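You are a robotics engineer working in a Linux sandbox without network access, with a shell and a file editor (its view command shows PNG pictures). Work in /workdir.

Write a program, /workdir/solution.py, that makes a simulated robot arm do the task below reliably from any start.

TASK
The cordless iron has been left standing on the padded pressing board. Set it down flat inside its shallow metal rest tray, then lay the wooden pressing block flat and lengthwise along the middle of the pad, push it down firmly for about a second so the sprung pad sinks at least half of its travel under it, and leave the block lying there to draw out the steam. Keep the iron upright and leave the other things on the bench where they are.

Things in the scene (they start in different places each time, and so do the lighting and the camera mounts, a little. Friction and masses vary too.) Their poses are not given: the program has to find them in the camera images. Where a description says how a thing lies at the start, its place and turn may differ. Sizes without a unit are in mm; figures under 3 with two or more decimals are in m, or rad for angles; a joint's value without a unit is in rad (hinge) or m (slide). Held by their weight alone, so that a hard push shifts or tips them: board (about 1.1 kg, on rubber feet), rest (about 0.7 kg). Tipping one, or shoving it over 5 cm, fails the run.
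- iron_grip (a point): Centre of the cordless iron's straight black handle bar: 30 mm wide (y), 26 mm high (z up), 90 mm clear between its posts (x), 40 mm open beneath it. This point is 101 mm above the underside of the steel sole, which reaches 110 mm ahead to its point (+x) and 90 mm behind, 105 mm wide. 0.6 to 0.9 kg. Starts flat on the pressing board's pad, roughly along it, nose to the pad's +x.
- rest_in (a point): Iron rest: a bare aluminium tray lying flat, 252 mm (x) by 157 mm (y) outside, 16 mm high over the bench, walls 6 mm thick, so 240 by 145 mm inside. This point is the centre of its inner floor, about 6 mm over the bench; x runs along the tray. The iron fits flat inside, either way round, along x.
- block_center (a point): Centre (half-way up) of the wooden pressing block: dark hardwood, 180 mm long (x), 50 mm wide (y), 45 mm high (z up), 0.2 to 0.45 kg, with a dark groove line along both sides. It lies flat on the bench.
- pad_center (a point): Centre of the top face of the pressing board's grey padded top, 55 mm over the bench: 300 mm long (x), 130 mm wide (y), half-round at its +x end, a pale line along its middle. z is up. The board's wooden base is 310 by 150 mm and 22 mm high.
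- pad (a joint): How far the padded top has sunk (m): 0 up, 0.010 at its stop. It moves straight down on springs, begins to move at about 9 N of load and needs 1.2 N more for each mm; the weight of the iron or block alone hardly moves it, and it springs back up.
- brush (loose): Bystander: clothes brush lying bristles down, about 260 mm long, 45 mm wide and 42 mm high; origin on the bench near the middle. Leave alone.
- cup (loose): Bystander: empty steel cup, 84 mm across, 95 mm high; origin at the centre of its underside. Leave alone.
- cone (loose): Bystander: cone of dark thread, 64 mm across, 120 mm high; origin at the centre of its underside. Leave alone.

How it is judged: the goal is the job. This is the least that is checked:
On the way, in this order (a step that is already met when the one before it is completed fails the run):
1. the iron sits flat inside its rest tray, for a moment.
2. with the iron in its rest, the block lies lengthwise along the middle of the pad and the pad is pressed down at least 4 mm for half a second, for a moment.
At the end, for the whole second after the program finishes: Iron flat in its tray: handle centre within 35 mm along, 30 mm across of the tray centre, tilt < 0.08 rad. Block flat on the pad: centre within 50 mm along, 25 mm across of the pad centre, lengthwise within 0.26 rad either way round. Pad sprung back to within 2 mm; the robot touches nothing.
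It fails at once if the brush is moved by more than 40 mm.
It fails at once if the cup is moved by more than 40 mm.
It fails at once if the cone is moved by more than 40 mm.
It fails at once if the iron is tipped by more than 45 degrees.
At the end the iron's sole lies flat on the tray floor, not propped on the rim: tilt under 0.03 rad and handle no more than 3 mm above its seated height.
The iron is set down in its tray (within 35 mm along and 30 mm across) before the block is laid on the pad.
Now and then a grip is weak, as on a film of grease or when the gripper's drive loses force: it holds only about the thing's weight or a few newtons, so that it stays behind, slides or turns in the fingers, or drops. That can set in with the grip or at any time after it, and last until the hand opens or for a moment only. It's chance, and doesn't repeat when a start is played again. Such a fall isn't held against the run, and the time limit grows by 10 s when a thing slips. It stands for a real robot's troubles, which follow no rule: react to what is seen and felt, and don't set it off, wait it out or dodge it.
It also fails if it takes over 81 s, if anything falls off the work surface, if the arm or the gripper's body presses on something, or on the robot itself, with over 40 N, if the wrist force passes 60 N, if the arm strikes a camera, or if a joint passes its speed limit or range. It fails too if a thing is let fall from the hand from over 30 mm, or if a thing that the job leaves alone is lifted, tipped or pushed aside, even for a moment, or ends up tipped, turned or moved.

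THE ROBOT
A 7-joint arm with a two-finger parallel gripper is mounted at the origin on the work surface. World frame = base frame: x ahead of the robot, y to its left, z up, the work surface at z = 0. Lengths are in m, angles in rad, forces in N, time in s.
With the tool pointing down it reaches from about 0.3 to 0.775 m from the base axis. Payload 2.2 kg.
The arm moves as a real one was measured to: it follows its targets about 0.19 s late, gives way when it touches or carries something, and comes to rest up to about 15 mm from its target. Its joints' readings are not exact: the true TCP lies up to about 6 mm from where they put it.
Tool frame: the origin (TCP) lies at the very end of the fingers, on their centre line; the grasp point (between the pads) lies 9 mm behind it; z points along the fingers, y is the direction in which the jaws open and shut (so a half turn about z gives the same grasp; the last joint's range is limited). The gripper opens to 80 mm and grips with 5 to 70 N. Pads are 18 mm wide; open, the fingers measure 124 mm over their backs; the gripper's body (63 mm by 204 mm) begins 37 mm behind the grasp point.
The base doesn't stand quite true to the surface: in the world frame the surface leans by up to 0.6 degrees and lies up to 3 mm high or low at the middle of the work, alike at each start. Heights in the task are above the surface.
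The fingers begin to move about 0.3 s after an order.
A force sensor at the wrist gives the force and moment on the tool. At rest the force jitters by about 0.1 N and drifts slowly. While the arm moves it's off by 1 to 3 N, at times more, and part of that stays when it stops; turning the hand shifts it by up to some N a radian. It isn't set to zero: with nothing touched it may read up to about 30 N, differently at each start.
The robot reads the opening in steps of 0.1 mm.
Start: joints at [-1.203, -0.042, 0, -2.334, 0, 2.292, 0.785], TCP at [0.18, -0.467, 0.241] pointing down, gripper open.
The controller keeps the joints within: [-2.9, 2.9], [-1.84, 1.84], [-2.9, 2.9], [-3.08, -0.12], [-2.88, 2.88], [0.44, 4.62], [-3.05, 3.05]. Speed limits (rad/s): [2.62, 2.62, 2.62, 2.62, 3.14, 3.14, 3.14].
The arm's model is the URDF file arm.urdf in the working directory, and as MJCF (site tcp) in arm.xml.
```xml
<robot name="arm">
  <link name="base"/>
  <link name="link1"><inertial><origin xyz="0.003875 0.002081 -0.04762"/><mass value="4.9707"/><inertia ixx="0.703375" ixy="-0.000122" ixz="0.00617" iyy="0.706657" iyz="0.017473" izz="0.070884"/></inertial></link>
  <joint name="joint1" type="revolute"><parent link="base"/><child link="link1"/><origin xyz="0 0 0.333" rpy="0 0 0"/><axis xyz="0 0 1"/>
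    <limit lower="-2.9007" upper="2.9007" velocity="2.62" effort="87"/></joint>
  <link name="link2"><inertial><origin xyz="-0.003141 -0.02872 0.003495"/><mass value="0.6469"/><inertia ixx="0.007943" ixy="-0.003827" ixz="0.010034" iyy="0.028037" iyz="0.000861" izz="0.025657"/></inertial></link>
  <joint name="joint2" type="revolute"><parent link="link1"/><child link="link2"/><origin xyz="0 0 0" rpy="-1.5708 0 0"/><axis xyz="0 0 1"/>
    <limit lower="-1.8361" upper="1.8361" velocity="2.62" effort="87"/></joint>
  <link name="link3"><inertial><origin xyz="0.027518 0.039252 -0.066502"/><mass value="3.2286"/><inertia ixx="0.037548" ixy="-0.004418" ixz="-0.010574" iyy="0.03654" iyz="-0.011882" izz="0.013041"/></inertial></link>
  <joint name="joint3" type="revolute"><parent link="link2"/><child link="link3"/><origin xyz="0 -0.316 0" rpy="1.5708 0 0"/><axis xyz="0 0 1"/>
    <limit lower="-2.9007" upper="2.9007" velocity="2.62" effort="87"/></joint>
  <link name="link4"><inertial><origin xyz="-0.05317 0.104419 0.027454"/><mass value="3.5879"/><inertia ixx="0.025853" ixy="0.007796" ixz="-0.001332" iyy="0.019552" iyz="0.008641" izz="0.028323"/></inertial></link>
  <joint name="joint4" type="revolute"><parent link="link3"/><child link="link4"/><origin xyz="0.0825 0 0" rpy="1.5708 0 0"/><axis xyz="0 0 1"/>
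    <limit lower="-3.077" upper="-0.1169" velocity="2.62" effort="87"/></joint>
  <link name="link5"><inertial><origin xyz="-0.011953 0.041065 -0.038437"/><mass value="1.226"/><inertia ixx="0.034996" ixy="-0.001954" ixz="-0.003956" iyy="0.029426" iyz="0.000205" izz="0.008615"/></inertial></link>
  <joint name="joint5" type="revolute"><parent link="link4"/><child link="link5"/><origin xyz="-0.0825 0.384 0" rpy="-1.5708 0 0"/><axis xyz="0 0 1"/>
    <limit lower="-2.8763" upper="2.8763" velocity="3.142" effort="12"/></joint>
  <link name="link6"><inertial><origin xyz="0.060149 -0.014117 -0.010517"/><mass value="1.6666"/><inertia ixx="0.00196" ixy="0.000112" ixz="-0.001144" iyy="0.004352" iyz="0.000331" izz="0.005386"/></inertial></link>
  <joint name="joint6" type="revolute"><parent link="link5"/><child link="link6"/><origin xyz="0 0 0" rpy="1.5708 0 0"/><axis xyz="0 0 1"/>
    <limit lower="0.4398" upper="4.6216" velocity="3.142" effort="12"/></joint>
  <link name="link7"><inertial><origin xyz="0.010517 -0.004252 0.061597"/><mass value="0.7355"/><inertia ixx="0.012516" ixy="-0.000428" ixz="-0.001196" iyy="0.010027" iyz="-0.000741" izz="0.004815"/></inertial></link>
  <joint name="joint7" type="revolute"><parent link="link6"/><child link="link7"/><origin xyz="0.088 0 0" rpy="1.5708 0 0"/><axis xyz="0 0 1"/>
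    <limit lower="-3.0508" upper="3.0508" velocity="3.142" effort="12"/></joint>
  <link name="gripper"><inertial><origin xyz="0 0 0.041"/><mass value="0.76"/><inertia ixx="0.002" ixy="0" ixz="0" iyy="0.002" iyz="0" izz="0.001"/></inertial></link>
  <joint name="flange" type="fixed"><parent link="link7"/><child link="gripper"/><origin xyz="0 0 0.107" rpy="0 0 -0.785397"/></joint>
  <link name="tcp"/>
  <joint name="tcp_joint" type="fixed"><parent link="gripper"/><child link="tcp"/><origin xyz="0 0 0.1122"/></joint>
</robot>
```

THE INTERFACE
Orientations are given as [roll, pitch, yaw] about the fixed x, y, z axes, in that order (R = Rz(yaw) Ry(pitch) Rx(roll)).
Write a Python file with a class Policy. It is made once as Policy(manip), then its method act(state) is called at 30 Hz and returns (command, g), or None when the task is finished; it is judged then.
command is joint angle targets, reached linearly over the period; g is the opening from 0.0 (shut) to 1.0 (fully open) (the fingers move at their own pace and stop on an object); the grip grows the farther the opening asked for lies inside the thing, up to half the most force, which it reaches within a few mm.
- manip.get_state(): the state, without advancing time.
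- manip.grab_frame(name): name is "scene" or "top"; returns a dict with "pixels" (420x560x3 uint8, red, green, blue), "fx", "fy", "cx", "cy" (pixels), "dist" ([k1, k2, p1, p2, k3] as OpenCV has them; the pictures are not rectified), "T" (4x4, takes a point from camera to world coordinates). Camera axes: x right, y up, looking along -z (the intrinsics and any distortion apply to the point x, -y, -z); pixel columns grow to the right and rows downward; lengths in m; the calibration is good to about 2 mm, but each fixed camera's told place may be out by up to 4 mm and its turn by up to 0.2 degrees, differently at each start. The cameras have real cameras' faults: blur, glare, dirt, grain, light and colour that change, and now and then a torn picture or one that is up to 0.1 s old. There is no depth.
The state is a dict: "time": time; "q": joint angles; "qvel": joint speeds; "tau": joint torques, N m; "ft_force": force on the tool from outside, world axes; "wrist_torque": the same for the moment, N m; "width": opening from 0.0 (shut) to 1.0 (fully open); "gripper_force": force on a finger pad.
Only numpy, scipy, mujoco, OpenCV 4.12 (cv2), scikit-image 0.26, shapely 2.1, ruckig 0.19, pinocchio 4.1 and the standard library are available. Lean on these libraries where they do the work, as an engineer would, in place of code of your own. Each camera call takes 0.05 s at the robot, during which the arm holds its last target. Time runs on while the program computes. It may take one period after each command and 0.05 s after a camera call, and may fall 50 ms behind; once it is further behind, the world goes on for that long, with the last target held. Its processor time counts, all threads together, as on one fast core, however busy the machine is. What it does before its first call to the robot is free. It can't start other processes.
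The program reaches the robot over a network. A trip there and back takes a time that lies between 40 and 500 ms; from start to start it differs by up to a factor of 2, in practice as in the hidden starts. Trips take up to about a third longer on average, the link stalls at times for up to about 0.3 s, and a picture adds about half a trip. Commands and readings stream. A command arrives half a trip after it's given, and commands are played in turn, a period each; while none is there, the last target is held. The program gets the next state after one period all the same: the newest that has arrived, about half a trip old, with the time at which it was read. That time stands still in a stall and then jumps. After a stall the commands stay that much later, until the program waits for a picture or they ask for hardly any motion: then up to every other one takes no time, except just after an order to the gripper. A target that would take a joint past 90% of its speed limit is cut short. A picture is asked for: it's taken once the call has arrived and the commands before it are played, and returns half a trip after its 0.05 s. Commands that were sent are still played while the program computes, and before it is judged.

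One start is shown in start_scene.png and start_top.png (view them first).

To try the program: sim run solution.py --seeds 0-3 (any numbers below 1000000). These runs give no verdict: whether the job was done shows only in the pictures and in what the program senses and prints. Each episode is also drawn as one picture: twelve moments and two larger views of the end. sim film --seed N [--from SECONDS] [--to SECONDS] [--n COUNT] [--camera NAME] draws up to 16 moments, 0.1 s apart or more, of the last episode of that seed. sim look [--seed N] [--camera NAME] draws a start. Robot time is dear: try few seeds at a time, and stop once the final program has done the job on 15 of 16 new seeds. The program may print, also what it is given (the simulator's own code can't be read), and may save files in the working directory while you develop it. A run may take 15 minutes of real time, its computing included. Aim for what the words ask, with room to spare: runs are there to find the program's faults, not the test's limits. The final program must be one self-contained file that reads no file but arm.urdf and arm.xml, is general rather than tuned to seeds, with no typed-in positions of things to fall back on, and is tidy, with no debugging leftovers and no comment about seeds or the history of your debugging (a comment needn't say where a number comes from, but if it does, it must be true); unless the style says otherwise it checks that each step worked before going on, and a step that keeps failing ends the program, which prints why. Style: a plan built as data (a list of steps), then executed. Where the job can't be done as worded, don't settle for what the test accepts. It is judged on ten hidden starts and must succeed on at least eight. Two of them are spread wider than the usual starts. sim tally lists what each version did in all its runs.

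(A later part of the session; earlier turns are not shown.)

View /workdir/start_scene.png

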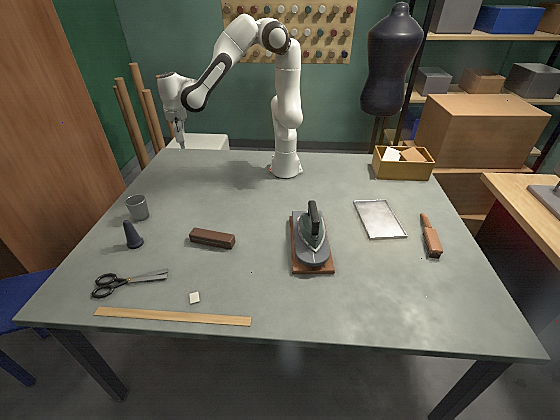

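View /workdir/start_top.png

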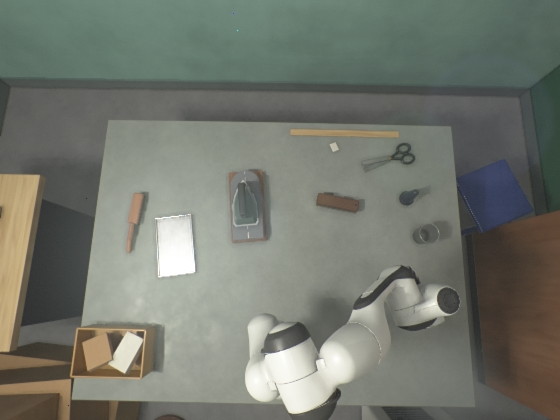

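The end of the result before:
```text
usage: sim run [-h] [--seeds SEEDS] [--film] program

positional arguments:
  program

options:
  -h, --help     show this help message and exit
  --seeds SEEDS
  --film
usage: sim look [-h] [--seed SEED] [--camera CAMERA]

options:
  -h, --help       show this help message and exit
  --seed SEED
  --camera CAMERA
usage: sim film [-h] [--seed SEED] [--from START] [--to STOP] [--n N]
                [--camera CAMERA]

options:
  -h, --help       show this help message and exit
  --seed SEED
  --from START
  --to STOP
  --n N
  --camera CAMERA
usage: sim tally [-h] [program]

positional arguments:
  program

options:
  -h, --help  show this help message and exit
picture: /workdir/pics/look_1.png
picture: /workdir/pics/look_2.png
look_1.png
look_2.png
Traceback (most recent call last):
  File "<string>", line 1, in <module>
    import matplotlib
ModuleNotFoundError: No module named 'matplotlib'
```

```bash
cd /workdir; mkdir -p data; cat > cap.py <<'E'
import numpy as np, pickle, os, time, glob
class Policy:
    def __init__(s, m):
        s.m=m
    def act(s, st):
        fr={'scene':[], 'top':[]}
        t0=st['time']
        for i in range(3):
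            for n in fr: fr[n].append(s.m.grab_frame(n))
        st2=s.m.get_state()
        k=len(glob.glob('/workdir/data/cap*.pkl'))
        tag='%d_%d'%(k,os.getpid())
        pickle.dump((fr,st,st2),open('/workdir/data/cap%s.pkl'%tag,'wb'))
        print(tag,t0,st2['time'],st)
        for n in fr: print({k:v for k,v in fr[n][0].items() if k!='pixels'})
        return None
E
time sim run cap.py --seeds 0-1; ls data pics
```

```text
seed 0: ran (2.02 s)
  peaks (forces smoothed over 0.04 s; joint_speed as a share of its limit): {'wrist_N': 0.06, 'joint_speed': 0.0}
  printed:
    1_1069 0.0 0.7083 {'time': 0.0, 'q': array([-1.20308150e+00, -3.94970447e-02,  1.01906740e-04, -2.33566513e+00,
           -7.43933384e-08,  2.29225281e+00,  7.85402010e-01]), 'qvel': array([-1.47666249e-03, -3.76184597e-04, -1.21939250e-03, -1.69216858e-04,
            8.52181071e-04,  2.02741454e-03,  3.43860877e-05]), 'tau': array([ -0.27127733, -27.17708076,  -0.25055766,  21.14725691,
             0.46611236,   2.40047328,   0.12086224]), 'ft_force': array([  5.75330465,  11.12855531, -18.64483977]), 'wrist_torque': array([ 0.35234288, -0.01434407,  0.09724476]), 'gripper_force': 0.0, 'width': 1.0000496894409938}
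    {'fx': 290.6166666666667, 'fy': 290.6166666666667, 'cx': 279.5, 'cy': 209.5, 'dist': array([0.0016, 0.    , 0.    , 0.    , 0.    ]), 'T': array([[-0.10198032, -0.64468066,  0.7576192 ,  1.3755983 ],
           [ 0.99477083, -0.07035159,  0.07403816,  0.08708142],
           [ 0.00556874,  0.76120792,  0.64848399,  0.85435814],
           [ 0.        ,  0.        ,  0.        ,  1.        ]])}
    {'fx': 343.35875000000004, 'fy': 342.92125000000004, 'cx': 282.20374999999996, 'cy': 209.5175, 'dist': array([-5.412e-02,  6.110e-02, -9.800e-04, -9.000e-05, -2.060e-02]), 'T': array([[-1.98621148e-02,  9.72328997e-01, -2.32769883e-01,
             1.89728077e-01],
           [-9.99797253e-01, -2.00867504e-02,  1.40549939e-03,
            -1.25491053e-02],
           [-3.30898272e-03,  2.32750606e-01,  9.72530825e-01,
             1.45368372e+00],
           [ 0.00000000e+00,  0.00000000e+00,  0.00000000e+00,
             1.00000000e+00]])}
seed 1: ran (2.02 s)
  peaks (forces smoothed over 0.04 s; joint_speed as a share of its limit): {'wrist_N': 0.06, 'joint_speed': 0.0}
  printed:
    0_1070 0.0 0.7 {'time': 0.0, 'q': array([-1.20308024e+00, -3.94958909e-02,  1.00150951e-04, -2.33566639e+00,
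            2.81259132e-07,  2.29225614e+00,  7.85399521e-01]), 'qvel': array([-0.00127038,  0.0001477 ,  0.00147194,  0.00105113,  0.00102925,
            0.00095666,  0.00043853]), 'tau': array([ -0.26413016, -27.12389907,  -0.22499127,  21.21056378,
             0.51348595,   2.42089878,   0.12002955]), 'ft_force': array([  1.67675984, -10.5587657 ,  -4.80646394]), 'wrist_torque': array([ 0.02870097, -0.01542384,  0.01876366]), 'gripper_force': 0.0, 'width': 1.0000496894409938}
    {'fx': 290.6166666666667, 'fy': 290.6166666666667, 'cx': 279.5, 'cy': 209.5, 'dist': array([0.0016, 0.    , 0.    , 0.    , 0.    ]), 'T': array([[-0.06820683, -0.63052611,  0.77316534,  1.37783266],
           [ 0.99764262, -0.04897105,  0.04807318,  0.06511911],
           [ 0.00755132,  0.77462162,  0.63237989,  0.81789497],
           [ 0.        ,  0.        ,  0.        ,  1.        ]])}
    {'fx': 343.35875000000004, 'fy': 342.92125000000004, 'cx': 282.20374999999996, 'cy': 209.5175, 'dist': array([-5.412e-02,  6.110e-02, -9.800e-04, -9.000e-05, -2.060e-02]), 'T': array([[-3.54933632e-02,  9.70450990e-01, -2.38673620e-01,
             1.74505924e-01],
           [-9.99320992e-01, -3.68276210e-02, -1.13183151e-03,
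            -2.75361483e-03],
           [-9.88816863e-03,  2.38471387e-01,  9.71099182e-01,
             1.47621367e+00],
           [ 0.00000000e+00,  0.00000000e+00,  0.00000000e+00,
             1.00000000e+00]])}
2 run
data:
cap0_1070.pkl
cap1_1069.pkl

pics:
look_1.png
look_2.png

real	0m11.506s
user	0m0.072s
sys	0m0.022s
```

```bash
cd /workdir; sim run cap.py --seeds 2-15 | grep -A3 '^seed' | grep -E '^seed|^    [0-9]+_' | cut -c1-40; ls data
cat > view.py <<'E'
import numpy as np, cv2, pickle, glob
def proj(f,P):
    T=f['T']; c=(P-T[:3,3])@T[:3,:3]*[1,-1,-1]
    x,y=c[...,0]/c[...,2],c[...,1]/c[...,2]
    k1,k2,p1,p2,k3=f['dist']; r=x*x+y*y; d=1+r*(k1+r*(k2+r*k3))
    return np.stack([f['fx']*(x*d+2*p1*x*y+p2*(r+2*x*x))+f['cx'],f['fy']*(y*d+p1*(r+2*y*y)+2*p2*x*y)+f['cy']],-1)
def ortho(f,z=0,res=.002):
    X,Y=np.meshgrid(np.arange(.9,.1,-res),np.arange(.65,-.65,-res),indexing='ij')
    uv=proj(f,np.stack([X,Y,X*0+z],-1)).astype('f4')
    return cv2.remap(f['pixels'],uv[...,0],uv[...,1],cv2.INTER_CUBIC)
if __name__=='__main__':
    fs=sorted(glob.glob('data/cap*.pkl'))
    for n in ['top','scene']:
        ims=[ortho(pickle.load(open(f,'rb'))[0][n][0],res=.0026) for f in fs]
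        cv2.imwrite('pics/o_%s.png'%n,np.vstack([np.hstack(ims[i:i+4]) for i in range(0,16,4)])[...,::-1])
E
python3 view.py
```

View /workdir/pics/o_top.png

View /workdir/pics/o_scene.png

```text
seed 2: ran (1.97 s)
    3_1738 0.0 0.6583 {'time': 0.0, 'q':
seed 3: ran (2.16 s)
    2_1742 0.0 0.825 {'time': 0.0, 'q': 
seed 4: ran (2.11 s)
    4_1740 0.0 0.7833 {'time': 0.0, 'q':
seed 5: ran (2.15 s)
    5_1743 0.0 0.825 {'time': 0.0, 'q': 
seed 6: ran (2.05 s)
    6_2932 0.0 0.7333 {'time': 0.0, 'q':
seed 7: ran (2.06 s)
    7_2935 0.0 0.7333 {'time': 0.0, 'q':
seed 8: ran (2.0 s)
    8_2938 0.0 0.6833 {'time': 0.0, 'q':
seed 9: ran (2.01 s)
    9_2941 0.0 0.6833 {'time': 0.0, 'q':
seed 10: ran (2.01 s)
    11_4174 0.0 0.6833 {'time': 0.0, 'q'
seed 11: ran (2.03 s)
    12_4177 0.0 0.7083 {'time': 0.0, 'q'
seed 12: ran (2.02 s)
    10_4180 0.0 0.7083 {'time': 0.0, 'q'
seed 13: ran (1.99 s)
    13_4183 0.0 0.6667 {'time': 0.0, 'q'
seed 14: ran (2.07 s)
    14_5366 0.0 0.7417 {'time': 0.0, 'q'
seed 15: ran (1.98 s)
    15_5369 0.0 0.6583 {'time': 0.0, 'q'
cap0_1070.pkl
cap10_4180.pkl
cap11_4174.pkl
cap12_4177.pkl
cap13_4183.pkl
cap14_5366.pkl
cap15_5369.pkl
cap1_1069.pkl
cap2_1742.pkl
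cap3_1738.pkl
cap4_1740.pkl
cap5_1743.pkl
cap6_2932.pkl
cap7_2935.pkl
cap8_2938.pkl
cap9_2941.pkl
```

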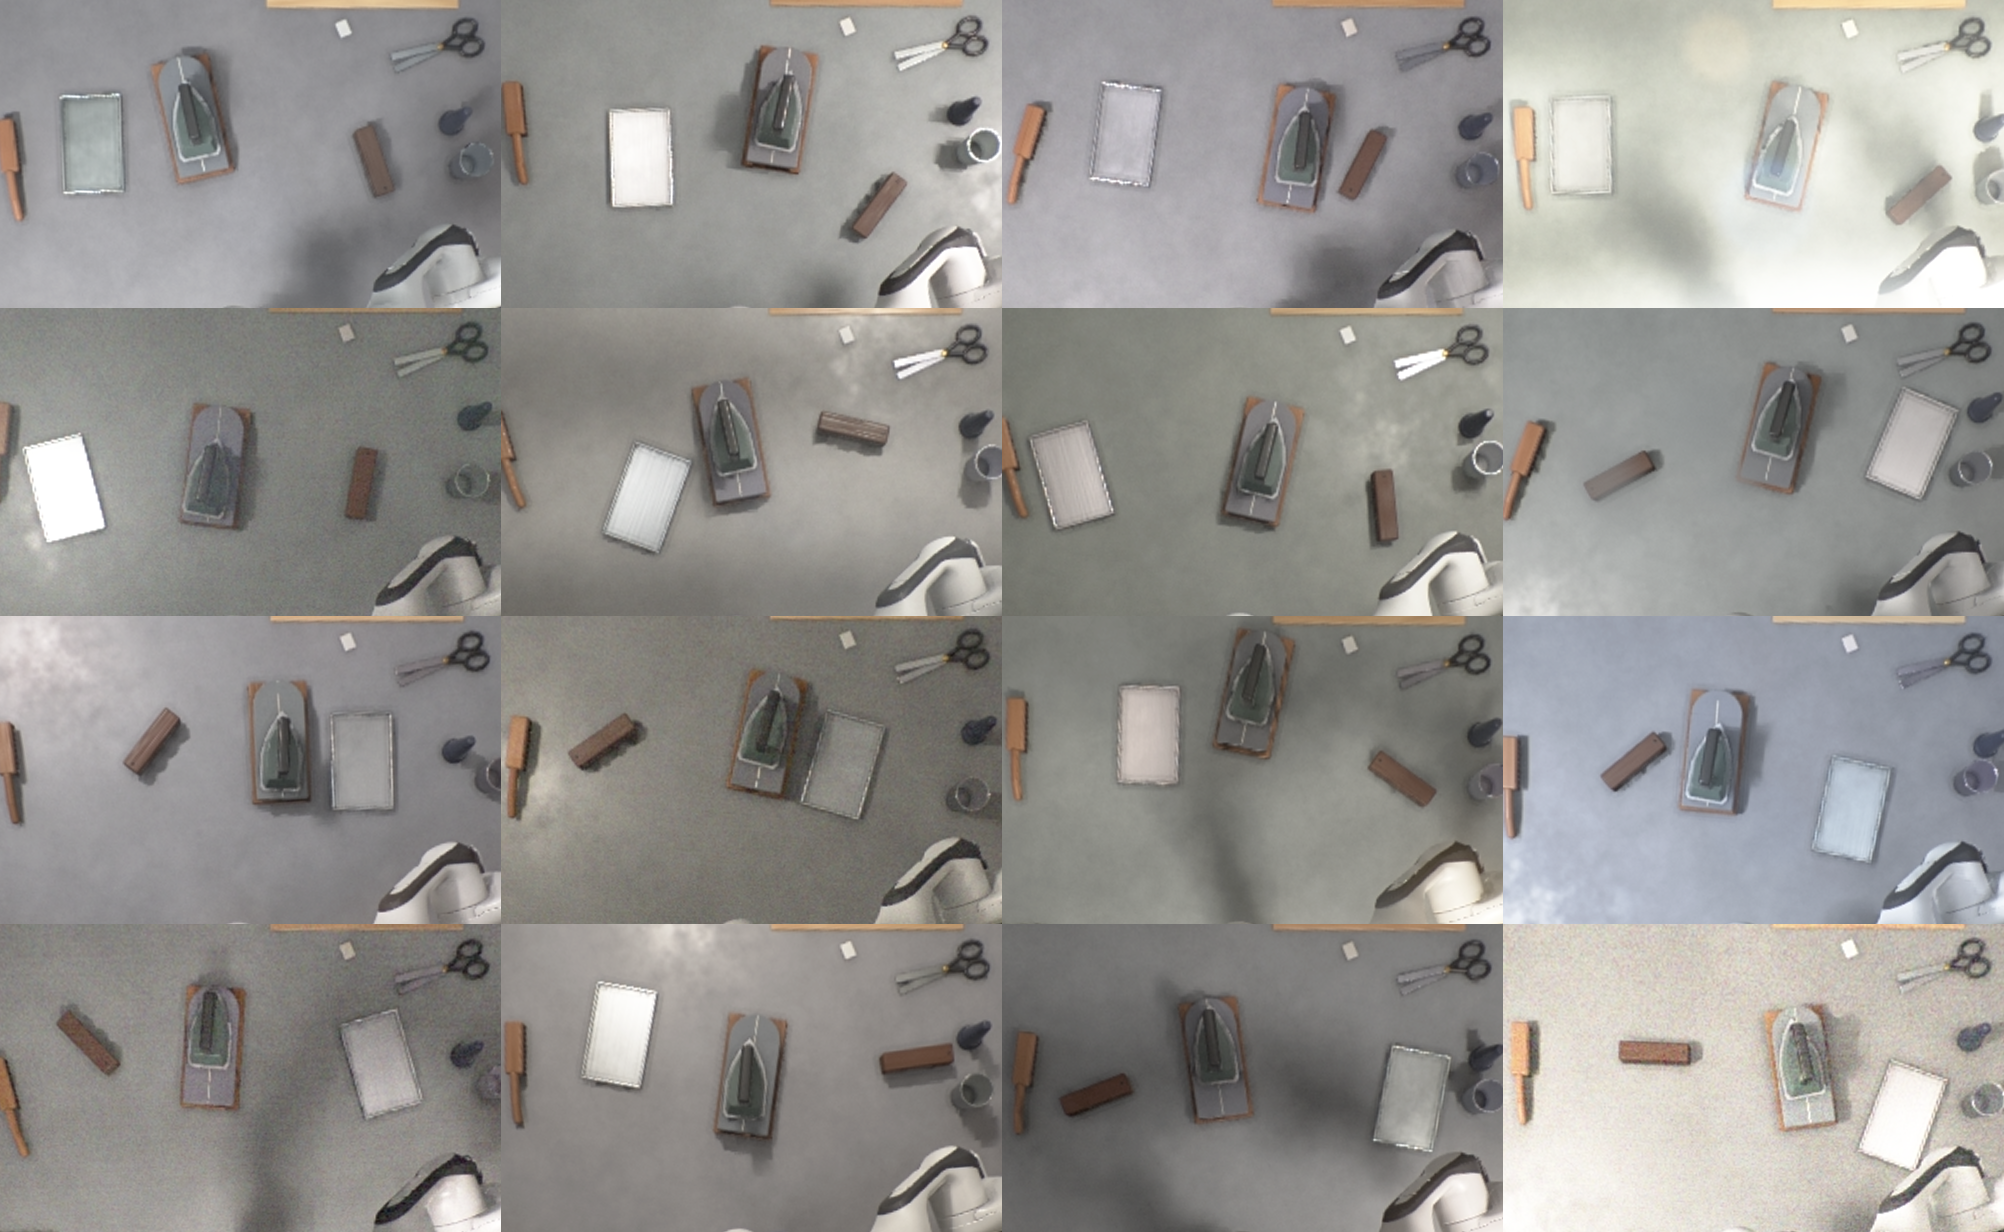

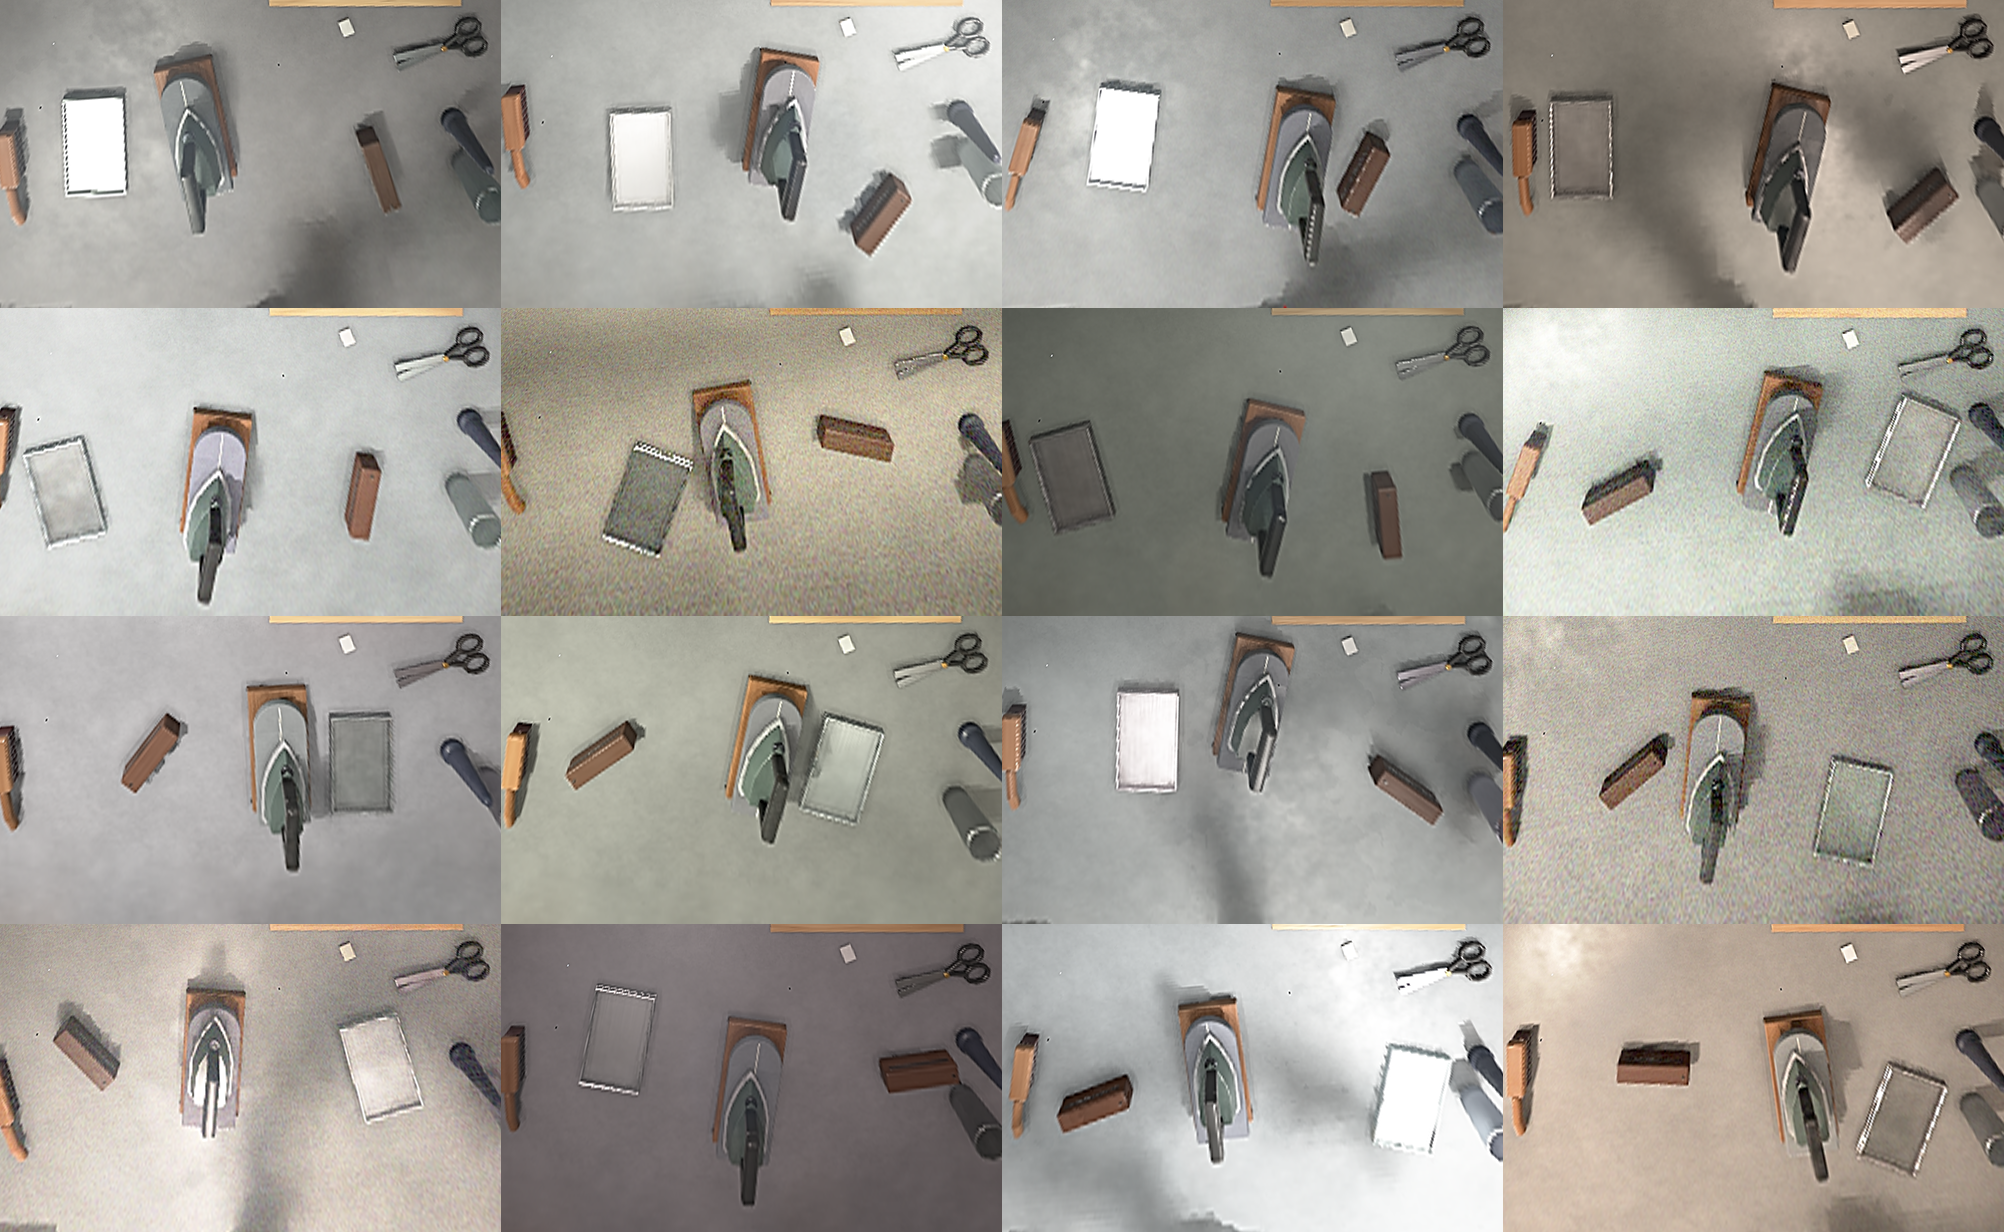

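```bash
cd /workdir; cat > zoom.py <<'E'
from view import *
fs=sorted(glob.glob('data/cap*.pkl'))
rows=[]
for n in ['top','scene']:
    r=[]
    for i,(x,y) in [(0,(.6,.15)),(8,(.57,-.07)),(11,(.55,.09)),(13,(.5,0))]:
        F=pickle.load(open(fs[i],'rb'))[0][n]
        im=np.mean([f['pixels'] for f in F],0).astype('u1')
        u,v=proj(F[0],np.array([x,y,.08])).astype(int)
        r.append(cv2.resize(im[v-55:v+55,u-35:u+35],None,fx=7,fy=7,interpolation=cv2.INTER_CUBIC))
    rows.append(np.hstack(r))
cv2.imwrite('pics/z.png',np.vstack(rows)[...,::-1])
E
python3 zoom.py; sim look --seed 1 --camera x; python3 -c "
import cv2;print(cv2.imread('pics/look_1.png').shape)"
```

View /workdir/pics/z.png

View /workdir/pics/look_1.png

```text
(420, 560, 3)
refused: cameras: scene, top
```

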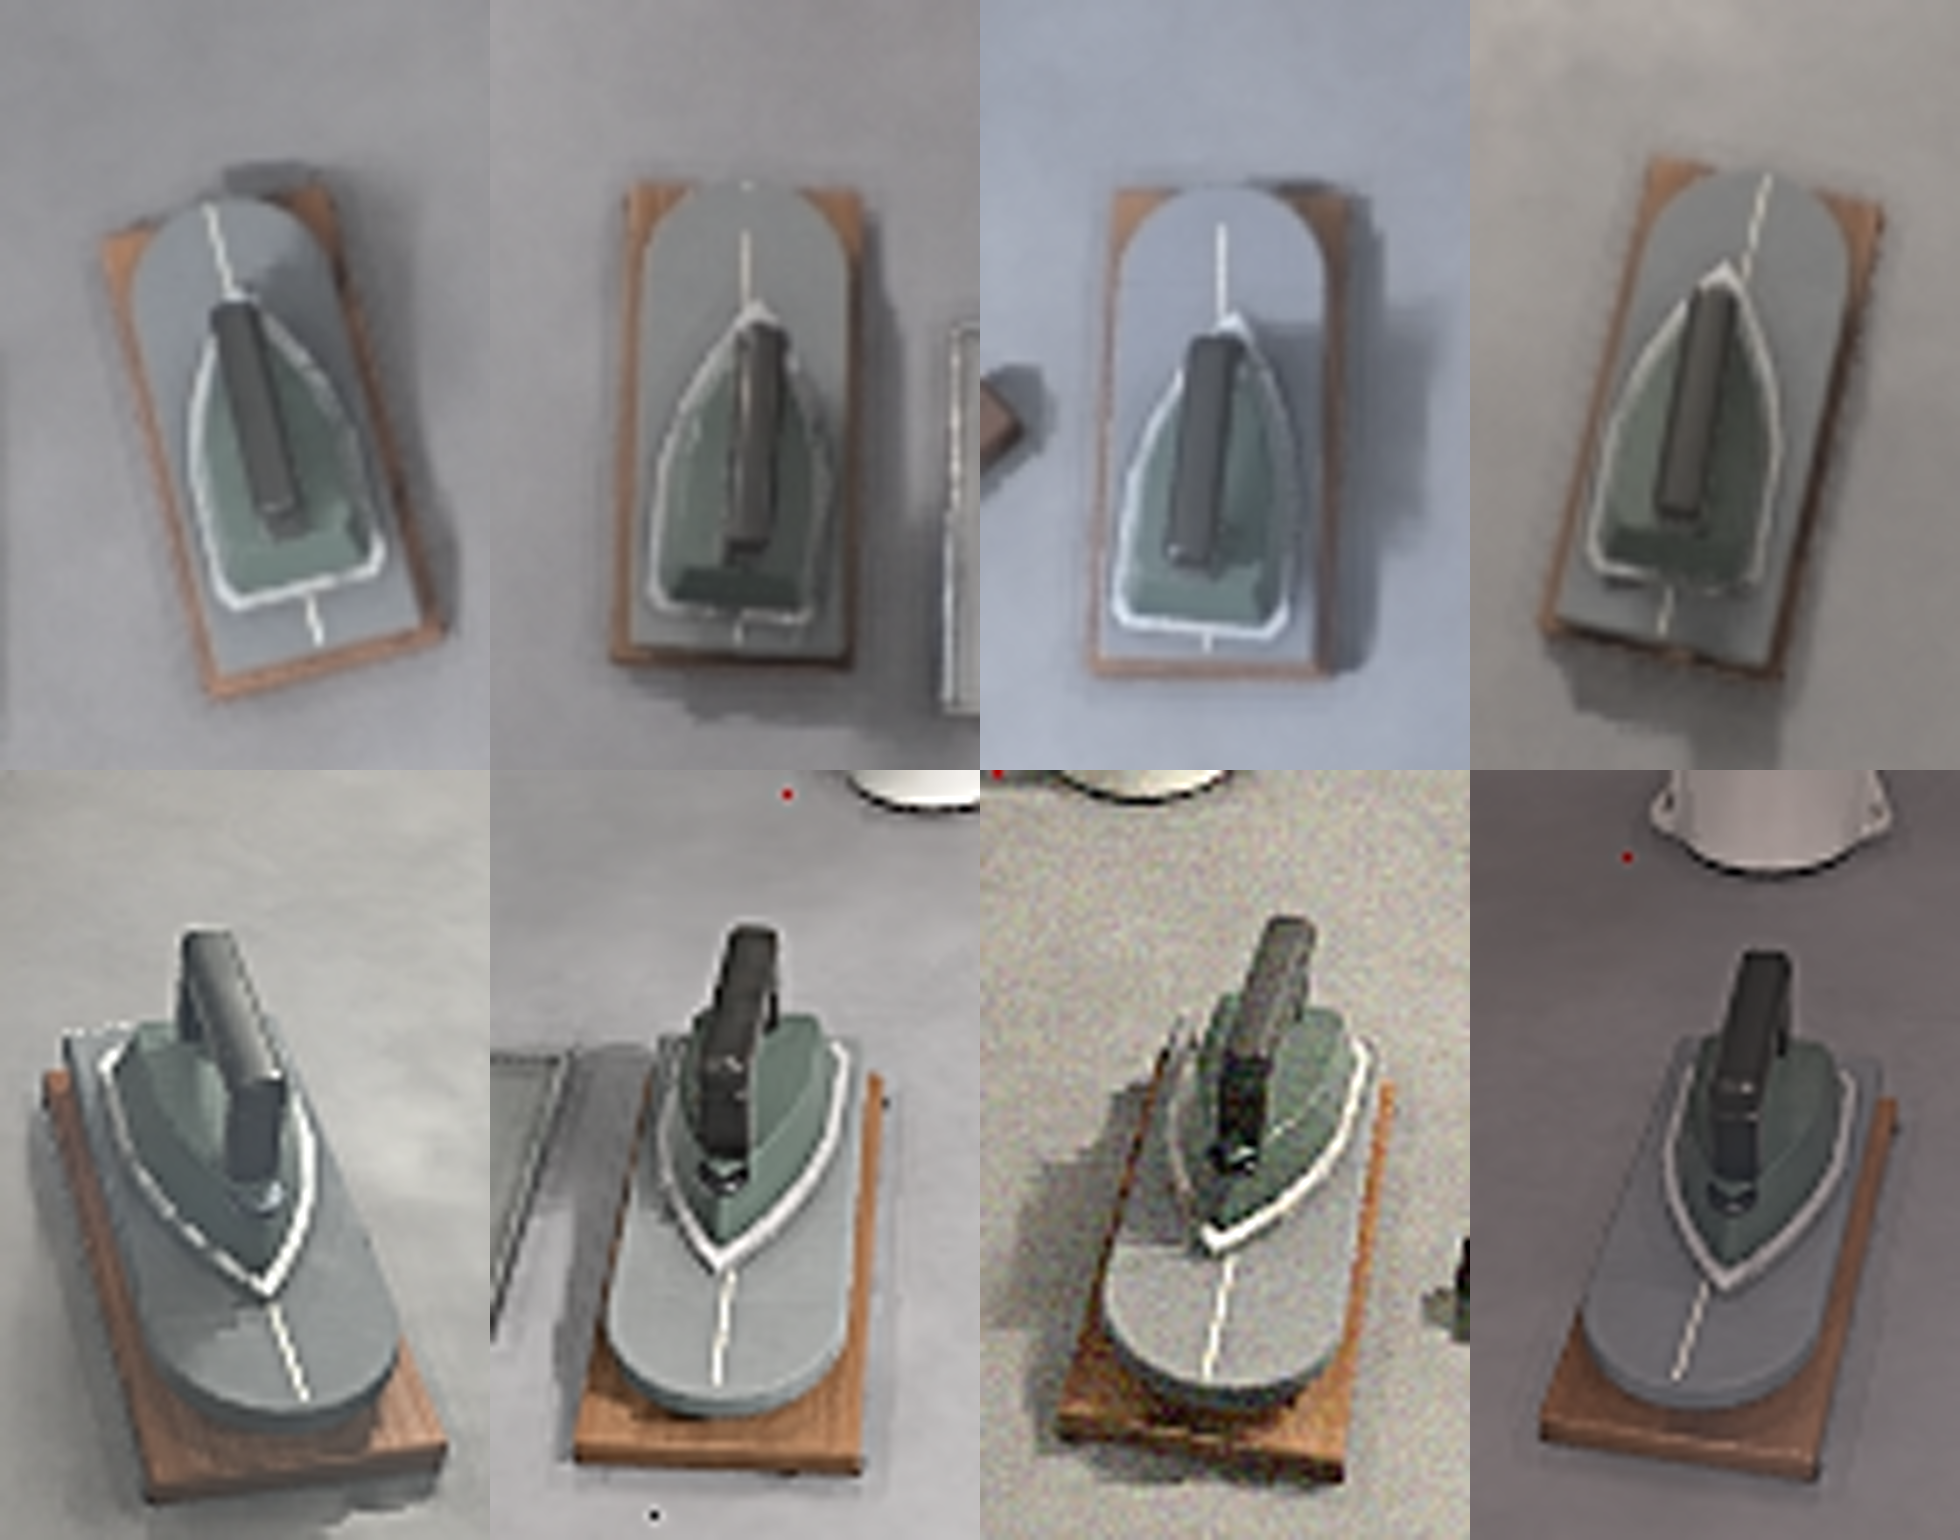

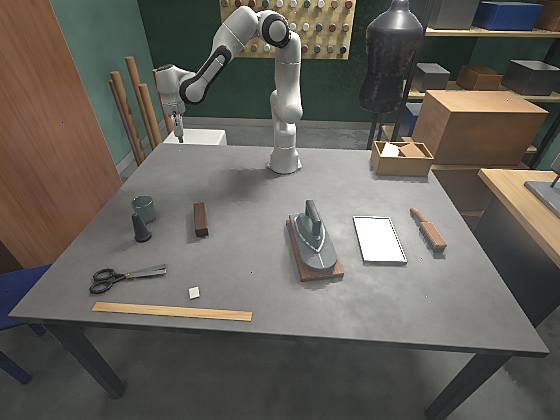

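```bash
cd /workdir; cat > vis.py <<'E'
import numpy as np, cv2
from dataclasses import dataclass
from scipy.optimize import differential_evolution
from scipy.spatial.transform import Rotation
from shapely.geometry import LineString, Point, Polygon, box
cv2.setNumThreads(1)

# ---- BEGIN
@dataclass
class Contour:
    """Sample points on a level outline of a thing, and how the picture changes across it."""
    xy: np.ndarray
    normal: np.ndarray
    z: float
    channel: str    # "light" or "wood"
    profile: str    # "in"/"out": higher inside/outside; "edge": either; "line": a bright line
    facing: int     # seen only where the wall faces the camera (+1), away (-1), or always (0)
    weight: float


def contour(corners, z, channel, profile, facing=0, weight=1.0, closed=True, step=0.014):
    """Sample a polygon whose corners are given counter-clockwise."""
    corners = np.asarray(corners, float)
    ends = np.roll(corners, -1, axis=0)
    xy, normal = [], []
    for a, b in list(zip(corners, ends))[:None if closed else -1]:
        length = np.linalg.norm(b - a)
        count = max(1, round(length / step))
        xy += [a + (b - a) * (i + 0.5) / count for i in range(count)]
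        normal += [np.array([b[1] - a[1], a[0] - b[0]]) / length] * count
    return Contour(np.array(xy), np.array(normal), z, channel, profile, facing, weight)


def rectangle(length, width, shift=0.0):
    return np.array([[1, -1], [1, 1], [-1, 1], [-1, -1]]) * [length / 2, width / 2] + [shift, 0]


def arc(radius, shift=0.0, span=2 * np.pi, count=17):
    angle = np.linspace(-span / 2, span / 2, count)
    return np.c_[shift + radius * np.cos(angle), radius * np.sin(angle)]


def circle(radius):
    return arc(radius)[:-1]


def solid(corners, bottom, top, channel, profile):
    """The silhouette of an upright prism."""
    return [contour(corners, bottom, channel, profile, facing=1),
            contour(corners, top, channel, profile, facing=-1)]


CONTRAST = {"light": 0.25, "wood": 0.10}


def response(c, inner, middle, outer):
    """How well three samples across a contour match its profile, from -1 to 1."""
    if c.profile == "line":
        change = middle - 0.5 * (inner + outer) - 0.25 * np.abs(inner - outer)
        change = 2 * change
    elif c.profile == "edge":
        change = np.abs(inner - outer)
    else:
        change = inner - outer if c.profile == "in" else outer - inner
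    change = change / CONTRAST[c.channel]
    return change / (1 + np.abs(change))


class View:
    """A camera's calibration and its de-noised lightness and wood-colour images."""

    def __init__(self, frames, shift):
        self.frame = frames[0]
        self.rotation = (self.frame["T"][:3, :3] * [1, -1, -1]).astype(np.float32)
        self.centre = (self.frame["T"][:3, 3] + shift).astype(np.float32)
        rgb = np.median([f["pixels"] for f in frames], axis=0).astype(np.float32)
        rgb = cv2.GaussianBlur(rgb, (0, 0), 0.6)
        wood = np.log((rgb[..., 0] + 15) / (0.7 * rgb[..., 1] + 0.3 * rgb[..., 2] + 15))
        self.images = {"light": np.log(rgb.mean(axis=2) + 15), "wood": wood}

    def project(self, points):
        p = (points.astype(np.float32) - self.centre) @ self.rotation
        x, y = p[..., 0] / p[..., 2], p[..., 1] / p[..., 2]
        f = self.frame
        k1, k2, p1, p2, k3 = map(float, f["dist"])
        r2 = x * x + y * y
        radial = 1 + r2 * (k1 + r2 * (k2 + r2 * k3))
        u = x * radial + 2 * p1 * x * y + p2 * (r2 + 2 * x * x)
        v = y * radial + 2 * p2 * x * y + p1 * (r2 + 2 * y * y)
        return float(f["fx"]) * u + float(f["cx"]), float(f["fy"]) * v + float(f["cy"])

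    def sample(self, channel, u, v):
        return cv2.remap(self.images[channel], u, v, cv2.INTER_LINEAR, borderMode=cv2.BORDER_REPLICATE)


def total_weight(model):
    return sum(c.weight * len(c.xy) * (0.5 if c.facing else 1) for c in model)


def match(views, model, poses):
    """Mean contour response for each row (x, y, z, roll, pitch, yaw) of poses."""
    turn = Rotation.from_euler("xyz", poses[:, 3:]).as_matrix().transpose(0, 2, 1)
    score = np.zeros(len(poses))
    for c in model:
        zeros = np.zeros(len(c.xy))
        points = np.c_[c.xy, zeros + c.z] @ turn + poses[:, None, :3]
        normals = np.c_[c.normal, zeros] @ turn
        ahead = points + 0.005 * np.c_[-c.normal[:, 1], c.normal[:, 0], zeros] @ turn
        for view in views:
            u, v = view.project(points)
            u2, v2 = view.project(ahead)
            scale = (1.5 if c.profile == "line" else 1.0) / (np.hypot(u2 - u, v2 - v) + 1e-6)
            du, dv = (v - v2) * scale, (u2 - u) * scale
            value = response(c, *(view.sample(c.channel, u + k * du, v + k * dv) for k in (-1, 0, 1)))
            if c.facing:
                value *= c.facing * np.sum((view.centre - points) * normals, axis=2) > 0
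            score += c.weight * value.sum(axis=1)
    return score / (total_weight(model) * len(views))


def search(views, model, z, bounds, yaws, count, cell=0.004):
    """The best few distinct level poses at height z with (x, y) inside bounds."""
    margin = int(max(np.linalg.norm(c.xy, axis=1).max() for c in model) / cell) + 2
    xs = np.arange(bounds[0] - margin * cell, bounds[2] + margin * cell, cell)
    ys = np.arange(bounds[1] - margin * cell, bounds[3] + margin * cell, cell)
    gx, gy = np.meshgrid(xs.astype(np.float32), ys.astype(np.float32), indexing="ij")
    rows, cols = len(xs) - 2 * margin, len(ys) - 2 * margin
    bins = 16
    scores = np.zeros((len(yaws), rows, cols), np.float32)
    for c in model:
        maps = np.zeros((bins,) + gx.shape, np.float32)
        for view in views:
            flat = view.sample(c.channel, *view.project(np.dstack([gx, gy, np.full_like(gx, z + c.z)])))
            for b in range(bins):
                nx, ny = np.cos(2 * np.pi * b / bins), np.sin(2 * np.pi * b / bins)
                inner, outer = (cv2.warpAffine(flat, np.array([[1, 0, k * ny], [0, 1, k * nx]]), flat.shape[::-1],
                                               borderMode=cv2.BORDER_REPLICATE) for k in (1.6, -1.6))
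                value = response(c, inner, flat, outer)
                if c.facing:
                    value *= c.facing * ((view.centre[0] - gx) * float(nx) + (view.centre[1] - gy) * float(ny)) > 0
                maps[b] += c.weight * value
        for score, yaw in zip(scores, yaws):
            cells = np.rint(c.xy @ turn2d(yaw).T / cell).astype(int) + margin
            headings = np.rint((np.arctan2(c.normal[:, 1], c.normal[:, 0]) + yaw) * bins / (2 * np.pi)).astype(int)
            for (i, j), b in zip(cells, headings % bins):
                score += maps[b, i:i + rows, j:j + cols]
    best = scores.max(axis=0)
    found = []
    for _ in range(count):
        i, j = np.unravel_index(best.argmax(), best.shape)
        found.append(np.array([xs[i + margin], ys[j + margin], z, 0, 0, yaws[scores[:, i, j].argmax()]]))
        best[max(i - 8, 0):i + 9, max(j - 8, 0):j + 9] = -np.inf
    return found


def refine(views, model, pose, spread):
    """The best pose within spread of a guess, and its score."""
    free = np.flatnonzero(spread)

    def cost(steps):
        poses = np.tile(pose, (steps.size // len(free), 1))
        poses[:, free] += steps.T
        return -match(views, model, poses)

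    result = differential_evolution(cost, [(-spread[i], spread[i]) for i in free], x0=np.zeros(len(free)), popsize=10,
                                    maxiter=7 * len(free), tol=0.002, seed=0, polish=False, vectorized=True,
                                    updating="deferred")
    pose = pose.copy()
    pose[free] += result.x
    return pose, -result.fun


def turn2d(yaw):
    return np.array([[np.cos(yaw), -np.sin(yaw)], [np.sin(yaw), np.cos(yaw)]])

PAD_OUTLINE = np.vstack([arc(0.065, 0.085, np.pi, 11), [[-0.15, 0.065], [-0.15, -0.065]]])
MODELS = {
    "board": solid(rectangle(0.31, 0.15), 0.002, 0.022, "wood", "in") + [
        contour(PAD_OUTLINE, 0.055, "wood", "out", facing=-1, weight=0.5),
        contour([[-0.14, 0], [0.14, 0]], 0.055, "light", "line", closed=False)],
    "tray": [contour(rectangle(0.246, 0.151), 0.016, "light", "line"),
             contour(rectangle(0.252, 0.157), 0.016, "light", "edge", weight=0.7)],
    "block": solid(rectangle(0.18, 0.05), 0, 0.045, "wood", "in"),
    "iron": [contour(rectangle(0.13, 0.03), 0.114, "light", "out")],
}
# ---- END
E
cat > t1.py <<'E'
from vis import *
import vis, glob, pickle, time
fs=sorted(glob.glob('data/cap*.pkl'))
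def load(f):
    fr=pickle.load(open(f,'rb'))[0]
    return [View(fr[n],np.zeros(3)) for n in ('top','scene')],fr
if __name__=='__main__':
  out={}
  S=np.array([.012,.012,0,0,0,.08])
  for f in fs:
    V,fr=load(f); r={}
    for n,yaws in [('board',np.arange(-.7,.7,.06)),('tray',np.arange(-np.pi/2,np.pi/2,.06)),('block',np.arange(-np.pi/2,np.pi/2,.08))]:
        t=time.process_time()
        c=search(V,MODELS[n],0,(.25,-.6,.8,.6),yaws,3)
        t1=time.process_time()
        R=sorted([refine(V,MODELS[n],p,S) for p in c],key=lambda a:-a[1])
        t2=time.process_time()
        per=[refine([v],MODELS[n],R[0][0],S) for v in V]
        r[n]=per
        print(f[5:10],n,R[0][0][[0,1,5]].round(3),[round(a[1],2) for a in R],'diff',((per[0][0]-per[1][0])[[0,1,5]]*1000).round(1),[round(a[1],2) for a in per],'t %.2f %.2f'%(t1-t,t2-t1))
    out[f]=r
  pickle.dump(out,open('fit.pkl','wb'))
E
python3 t1.py | sort -k2,2 -s
```

```text
cap0_ block [ 0.481 -0.321  0.381] [np.float64(0.38), np.float64(0.32), np.float64(0.29)] diff [-9.5  4.7 10.9] [np.float64(0.41), np.float64(0.47)] t 0.26 0.28
cap10 block [ 0.369 -0.326 -0.648] [np.float64(0.37), np.float64(0.35), np.float64(0.3)] diff [-11.7  -0.8  19. ] [np.float64(0.46), np.float64(0.38)] t 0.27 0.21
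cap11 block [ 0.471 -0.279 -0.472] [np.float64(0.46), np.float64(0.37), np.float64(0.34)] diff [-6.7 -5.2 -3.9] [np.float64(0.55), np.float64(0.49)] t 0.28 0.19
cap12 block [ 0.393 -0.425 -0.833] [np.float64(0.31), np.float64(0.29), np.float64(0.28)] diff [-6.5  0.7 -3.6] [np.float64(0.29), np.float64(0.35)] t 0.26 0.21
cap13 block [ 0.44  -0.282 -0.173] [np.float64(0.56), np.float64(0.42), np.float64(0.4)] diff [ 2.8 -2.4  6.4] [np.float64(0.52), np.float64(0.62)] t 0.23 0.22
cap14 block [ 0.585 -0.261  1.349] [np.float64(0.42), np.float64(0.32), np.float64(0.26)] diff [-2.6  1.6 14.2] [np.float64(0.3), np.float64(0.55)] t 0.22 0.20
cap15 block [ 0.385 -0.337  0.096] [np.float64(0.41), np.float64(0.33), np.float64(0.29)] diff [-10.8  -3.8  18.9] [np.float64(0.47), np.float64(0.4)] t 0.23 0.21
cap1_ block [ 0.452  0.341 -1.069] [np.float64(0.33), np.float64(0.31), np.float64(0.3)] diff [ 9.1  0.3 12.7] [np.float64(0.3), np.float64(0.44)] t 0.25 0.21
cap2_ block [ 0.568  0.253 -0.664] [np.float64(0.52), np.float64(0.36), np.float64(0.35)] diff [-0.8 -1.8 -9.7] [np.float64(0.44), np.float64(0.6)] t 0.24 0.19
cap3_ block [ 0.565  0.38  -0.953] [np.float64(0.49), np.float64(0.34), np.float64(0.31)] diff [ 4.8 -3.3 -2.9] [np.float64(0.44), np.float64(0.57)] t 0.23 0.20
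cap4_ block [ 0.474 -0.383  0.96 ] [np.float64(0.45), np.float64(0.33), np.float64(0.32)] diff [ -3.9   1.  -22.1] [np.float64(0.51), np.float64(0.42)] t 0.24 0.19
cap5_ block [ 0.517  0.304 -0.867] [np.float64(0.46), np.float64(0.32), np.float64(0.29)] diff [ -0.5   1.3 -11.8] [np.float64(0.44), np.float64(0.48)] t 0.26 0.26
cap6_ block [0.589 0.417 0.796] [np.float64(0.36), np.float64(0.33), np.float64(0.28)] diff [-10.1   0.7  33.3] [np.float64(0.54), np.float64(0.26)] t 0.29 0.27
cap7_ block [ 0.543 -0.421 -1.431] [np.float64(0.57), np.float64(0.41), np.float64(0.4)] diff [ 2.  -1.9 -1.9] [np.float64(0.54), np.float64(0.61)] t 0.27 0.26
cap8_ block [ 0.457  0.399 -1.216] [np.float64(0.53), np.float64(0.36), np.float64(0.31)] diff [-9.2 -0.6 -3. ] [np.float64(0.58), np.float64(0.61)] t 0.26 0.22
cap9_ block [ 0.555  0.253 -1.617] [np.float64(0.51), np.float64(0.35), np.float64(0.34)] diff [ 7.2 -0.8  6.5] [np.float64(0.53), np.float64(0.59)] t 0.23 0.19
cap0_ board [0.591 0.148 0.222] [np.float64(0.27), np.float64(0.17), np.float64(0.16)] diff [ -5.8   7.8 -11.2] [np.float64(0.46), np.float64(0.21)] t 0.61 0.49
cap10 board [ 0.613 -0.073 -0.165] [np.float64(0.38), np.float64(0.24), np.float64(0.21)] diff [-0.5  1.5 -9. ] [np.float64(0.46), np.float64(0.31)] t 0.61 0.51
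cap11 board [ 0.512 -0.113 -0.168] [np.float64(0.32), np.float64(0.21), np.float64(0.17)] diff [ -2.6  -1.  -37.3] [np.float64(0.43), np.float64(0.27)] t 0.59 0.49
cap12 board [ 0.518 -0.086 -0.236] [np.float64(0.3), np.float64(0.19), np.float64(0.17)] diff [-3.7  2.1 -3.8] [np.float64(0.31), np.float64(0.3)] t 0.60 0.53
cap13 board [ 0.483  0.09  -0.113] [np.float64(0.3), np.float64(0.21), np.float64(0.19)] diff [ 5.1  0.1 -5.1] [np.float64(0.28), np.float64(0.34)] t 0.54 0.44
cap14 board [0.548 0.051 0.171] [np.float64(0.34), np.float64(0.23), np.float64(0.2)] diff [-0.7 -0.5  6.7] [np.float64(0.35), np.float64(0.33)] t 0.55 0.49
cap15 board [ 0.499 -0.027 -0.227] [np.float64(0.33), np.float64(0.22), np.float64(0.19)] diff [-3.9  2.2 -0.3] [np.float64(0.42), np.float64(0.25)] t 0.48 0.43
cap1_ board [ 0.578 -0.065 -0.245] [np.float64(0.34), np.float64(0.24), np.float64(0.19)] diff [12.7  1.7  0.3] [np.float64(0.47), np.float64(0.32)] t 0.57 0.51
cap2_ board [ 0.567 -0.074  0.045] [np.float64(0.36), np.float64(0.25), np.float64(0.23)] diff [-0.1 -3.3 -3.1] [np.float64(0.38), np.float64(0.39)] t 0.56 0.47
cap3_ board [ 0.586 -0.038 -0.203] [np.float64(0.36), np.float64(0.24), np.float64(0.16)] diff [ 4.6 -4.  19.4] [np.float64(0.45), np.float64(0.31)] t 0.56 0.48
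cap4_ board [ 0.693 -0.002 -0.207] [np.float64(0.32), np.float64(0.19), np.float64(0.18)] diff [ 4.1 -3.2  7.1] [np.float64(0.38), np.float64(0.28)] t 0.56 0.45
cap5_ board [ 0.542  0.101 -0.11 ] [np.float64(0.38), np.float64(0.26), np.float64(0.23)] diff [-0.5  1.2  1.1] [np.float64(0.32), np.float64(0.46)] t 0.59 0.51
cap6_ board [ 0.575  0.098 -0.053] [np.float64(0.4), np.float64(0.29), np.float64(0.28)] diff [-2.5 -2.4 -3.9] [np.float64(0.35), np.float64(0.49)] t 0.53 0.47
cap7_ board [ 0.5    0.004 -0.132] [np.float64(0.31), np.float64(0.2), np.float64(0.18)] diff [ 2.3 -4.3  8.5] [np.float64(0.38), np.float64(0.27)] t 0.58 0.43
cap8_ board [0.546 0.094 0.138] [np.float64(0.37), np.float64(0.25), np.float64(0.22)] diff [-4.8 -1.2  4.2] [np.float64(0.47), np.float64(0.27)] t 0.59 0.48
cap9_ board [ 0.52  -0.122  0.141] [np.float64(0.32), np.float64(0.22), np.float64(0.18)] diff [ 5.8 -2.   0.2] [np.float64(0.34), np.float64(0.35)] t 0.57 0.46
cap0_ tray [0.525 0.387 0.036] [np.float64(0.19), np.float64(0.14), np.float64(0.13)] diff [-7.4 -3.3 -4.8] [np.float64(0.2), np.float64(0.36)] t 0.37 0.28
cap10 tray [0.497 0.282 0.034] [np.float64(0.22), np.float64(0.18), np.float64(0.16)] diff [-7.3  2.2  2. ] [np.float64(0.32), np.float64(0.26)] t 0.42 0.33
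cap11 tray [ 0.55   0.334 -0.126] [np.float64(0.24), np.float64(0.16), np.float64(0.14)] diff [-3.  -4.2  5.9] [np.float64(0.23), np.float64(0.34)] t 0.38 0.25
cap12 tray [0.522 0.443 0.012] [np.float64(0.28), np.float64(0.21), np.float64(0.21)] diff [-3.4  4.1  2. ] [np.float64(0.16), np.float64(0.53)] t 0.39 0.30
cap13 tray [0.432 0.481 0.255] [np.float64(0.27), np.float64(0.15), np.float64(0.15)] diff [-1.   3.9  7.9] [np.float64(0.3), np.float64(0.31)] t 0.38 0.31
cap14 tray [ 0.423  0.278 -0.354] [np.float64(0.15), np.float64(0.12), np.float64(0.11)] diff [-7.5  1.5  4.2] [np.float64(0.1), np.float64(0.27)] t 0.33 0.26
cap15 tray [0.467 0.465 0.273] [np.float64(0.26), np.float64(0.18), np.float64(0.18)] diff [-2.   4.2  0.7] [np.float64(0.29), np.float64(0.34)] t 0.33 0.25
cap1_ tray [ 0.542 -0.408 -0.407] [np.float64(0.22), np.float64(0.2), np.float64(0.15)] diff [ 6.6  0.1 -0.9] [np.float64(0.21), np.float64(0.43)] t 0.39 0.32
cap2_ tray [ 0.525 -0.286  0.017] [np.float64(0.25), np.float64(0.17), np.float64(0.11)] diff [-2.3 -2.5 17.2] [np.float64(0.31), np.float64(0.23)] t 0.39 0.27
cap3_ tray [ 0.512 -0.232 -0.272] [np.float64(0.27), np.float64(0.17), np.float64(0.14)] diff [ 2.  -5.3  5. ] [np.float64(0.34), np.float64(0.39)] t 0.38 0.27
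cap4_ tray [ 0.587  0.271 -0.019] [np.float64(0.28), np.float64(0.14), np.float64(0.11)] diff [ 1.3 -2.8  1.9] [np.float64(0.12), np.float64(0.48)] t 0.37 0.29
cap5_ tray [ 0.401 -0.253 -0.217] [np.float64(0.29), np.float64(0.21), np.float64(0.21)] diff [-5.2  0.9 -4. ] [np.float64(0.18), np.float64(0.45)] t 0.39 0.26
cap6_ tray [ 0.536 -0.335  0.279] [np.float64(0.23), np.float64(0.17), np.float64(0.1)] diff [-5.1 -3.6  1.3] [np.float64(0.17), np.float64(0.37)] t 0.39 0.32
cap7_ tray [ 0.611  0.344 -0.176] [np.float64(0.27), np.float64(0.19), np.float64(0.19)] diff [-0.4 -2.3 16.3] [np.float64(0.24), np.float64(0.33)] t 0.38 0.30
cap8_ tray [ 0.445 -0.411 -0.198] [np.float64(0.23), np.float64(0.12), np.float64(0.1)] diff [-8.4 -2.8 -8.1] [np.float64(0.33), np.float64(0.26)] t 0.42 0.29
cap9_ tray [ 0.406 -0.375 -0.351] [np.float64(0.21), np.float64(0.13), np.float64(0.09)] diff [-1.3 -7.5 -7.9] [np.float64(0.12), np.float64(0.4)] t 0.37 0.29
```

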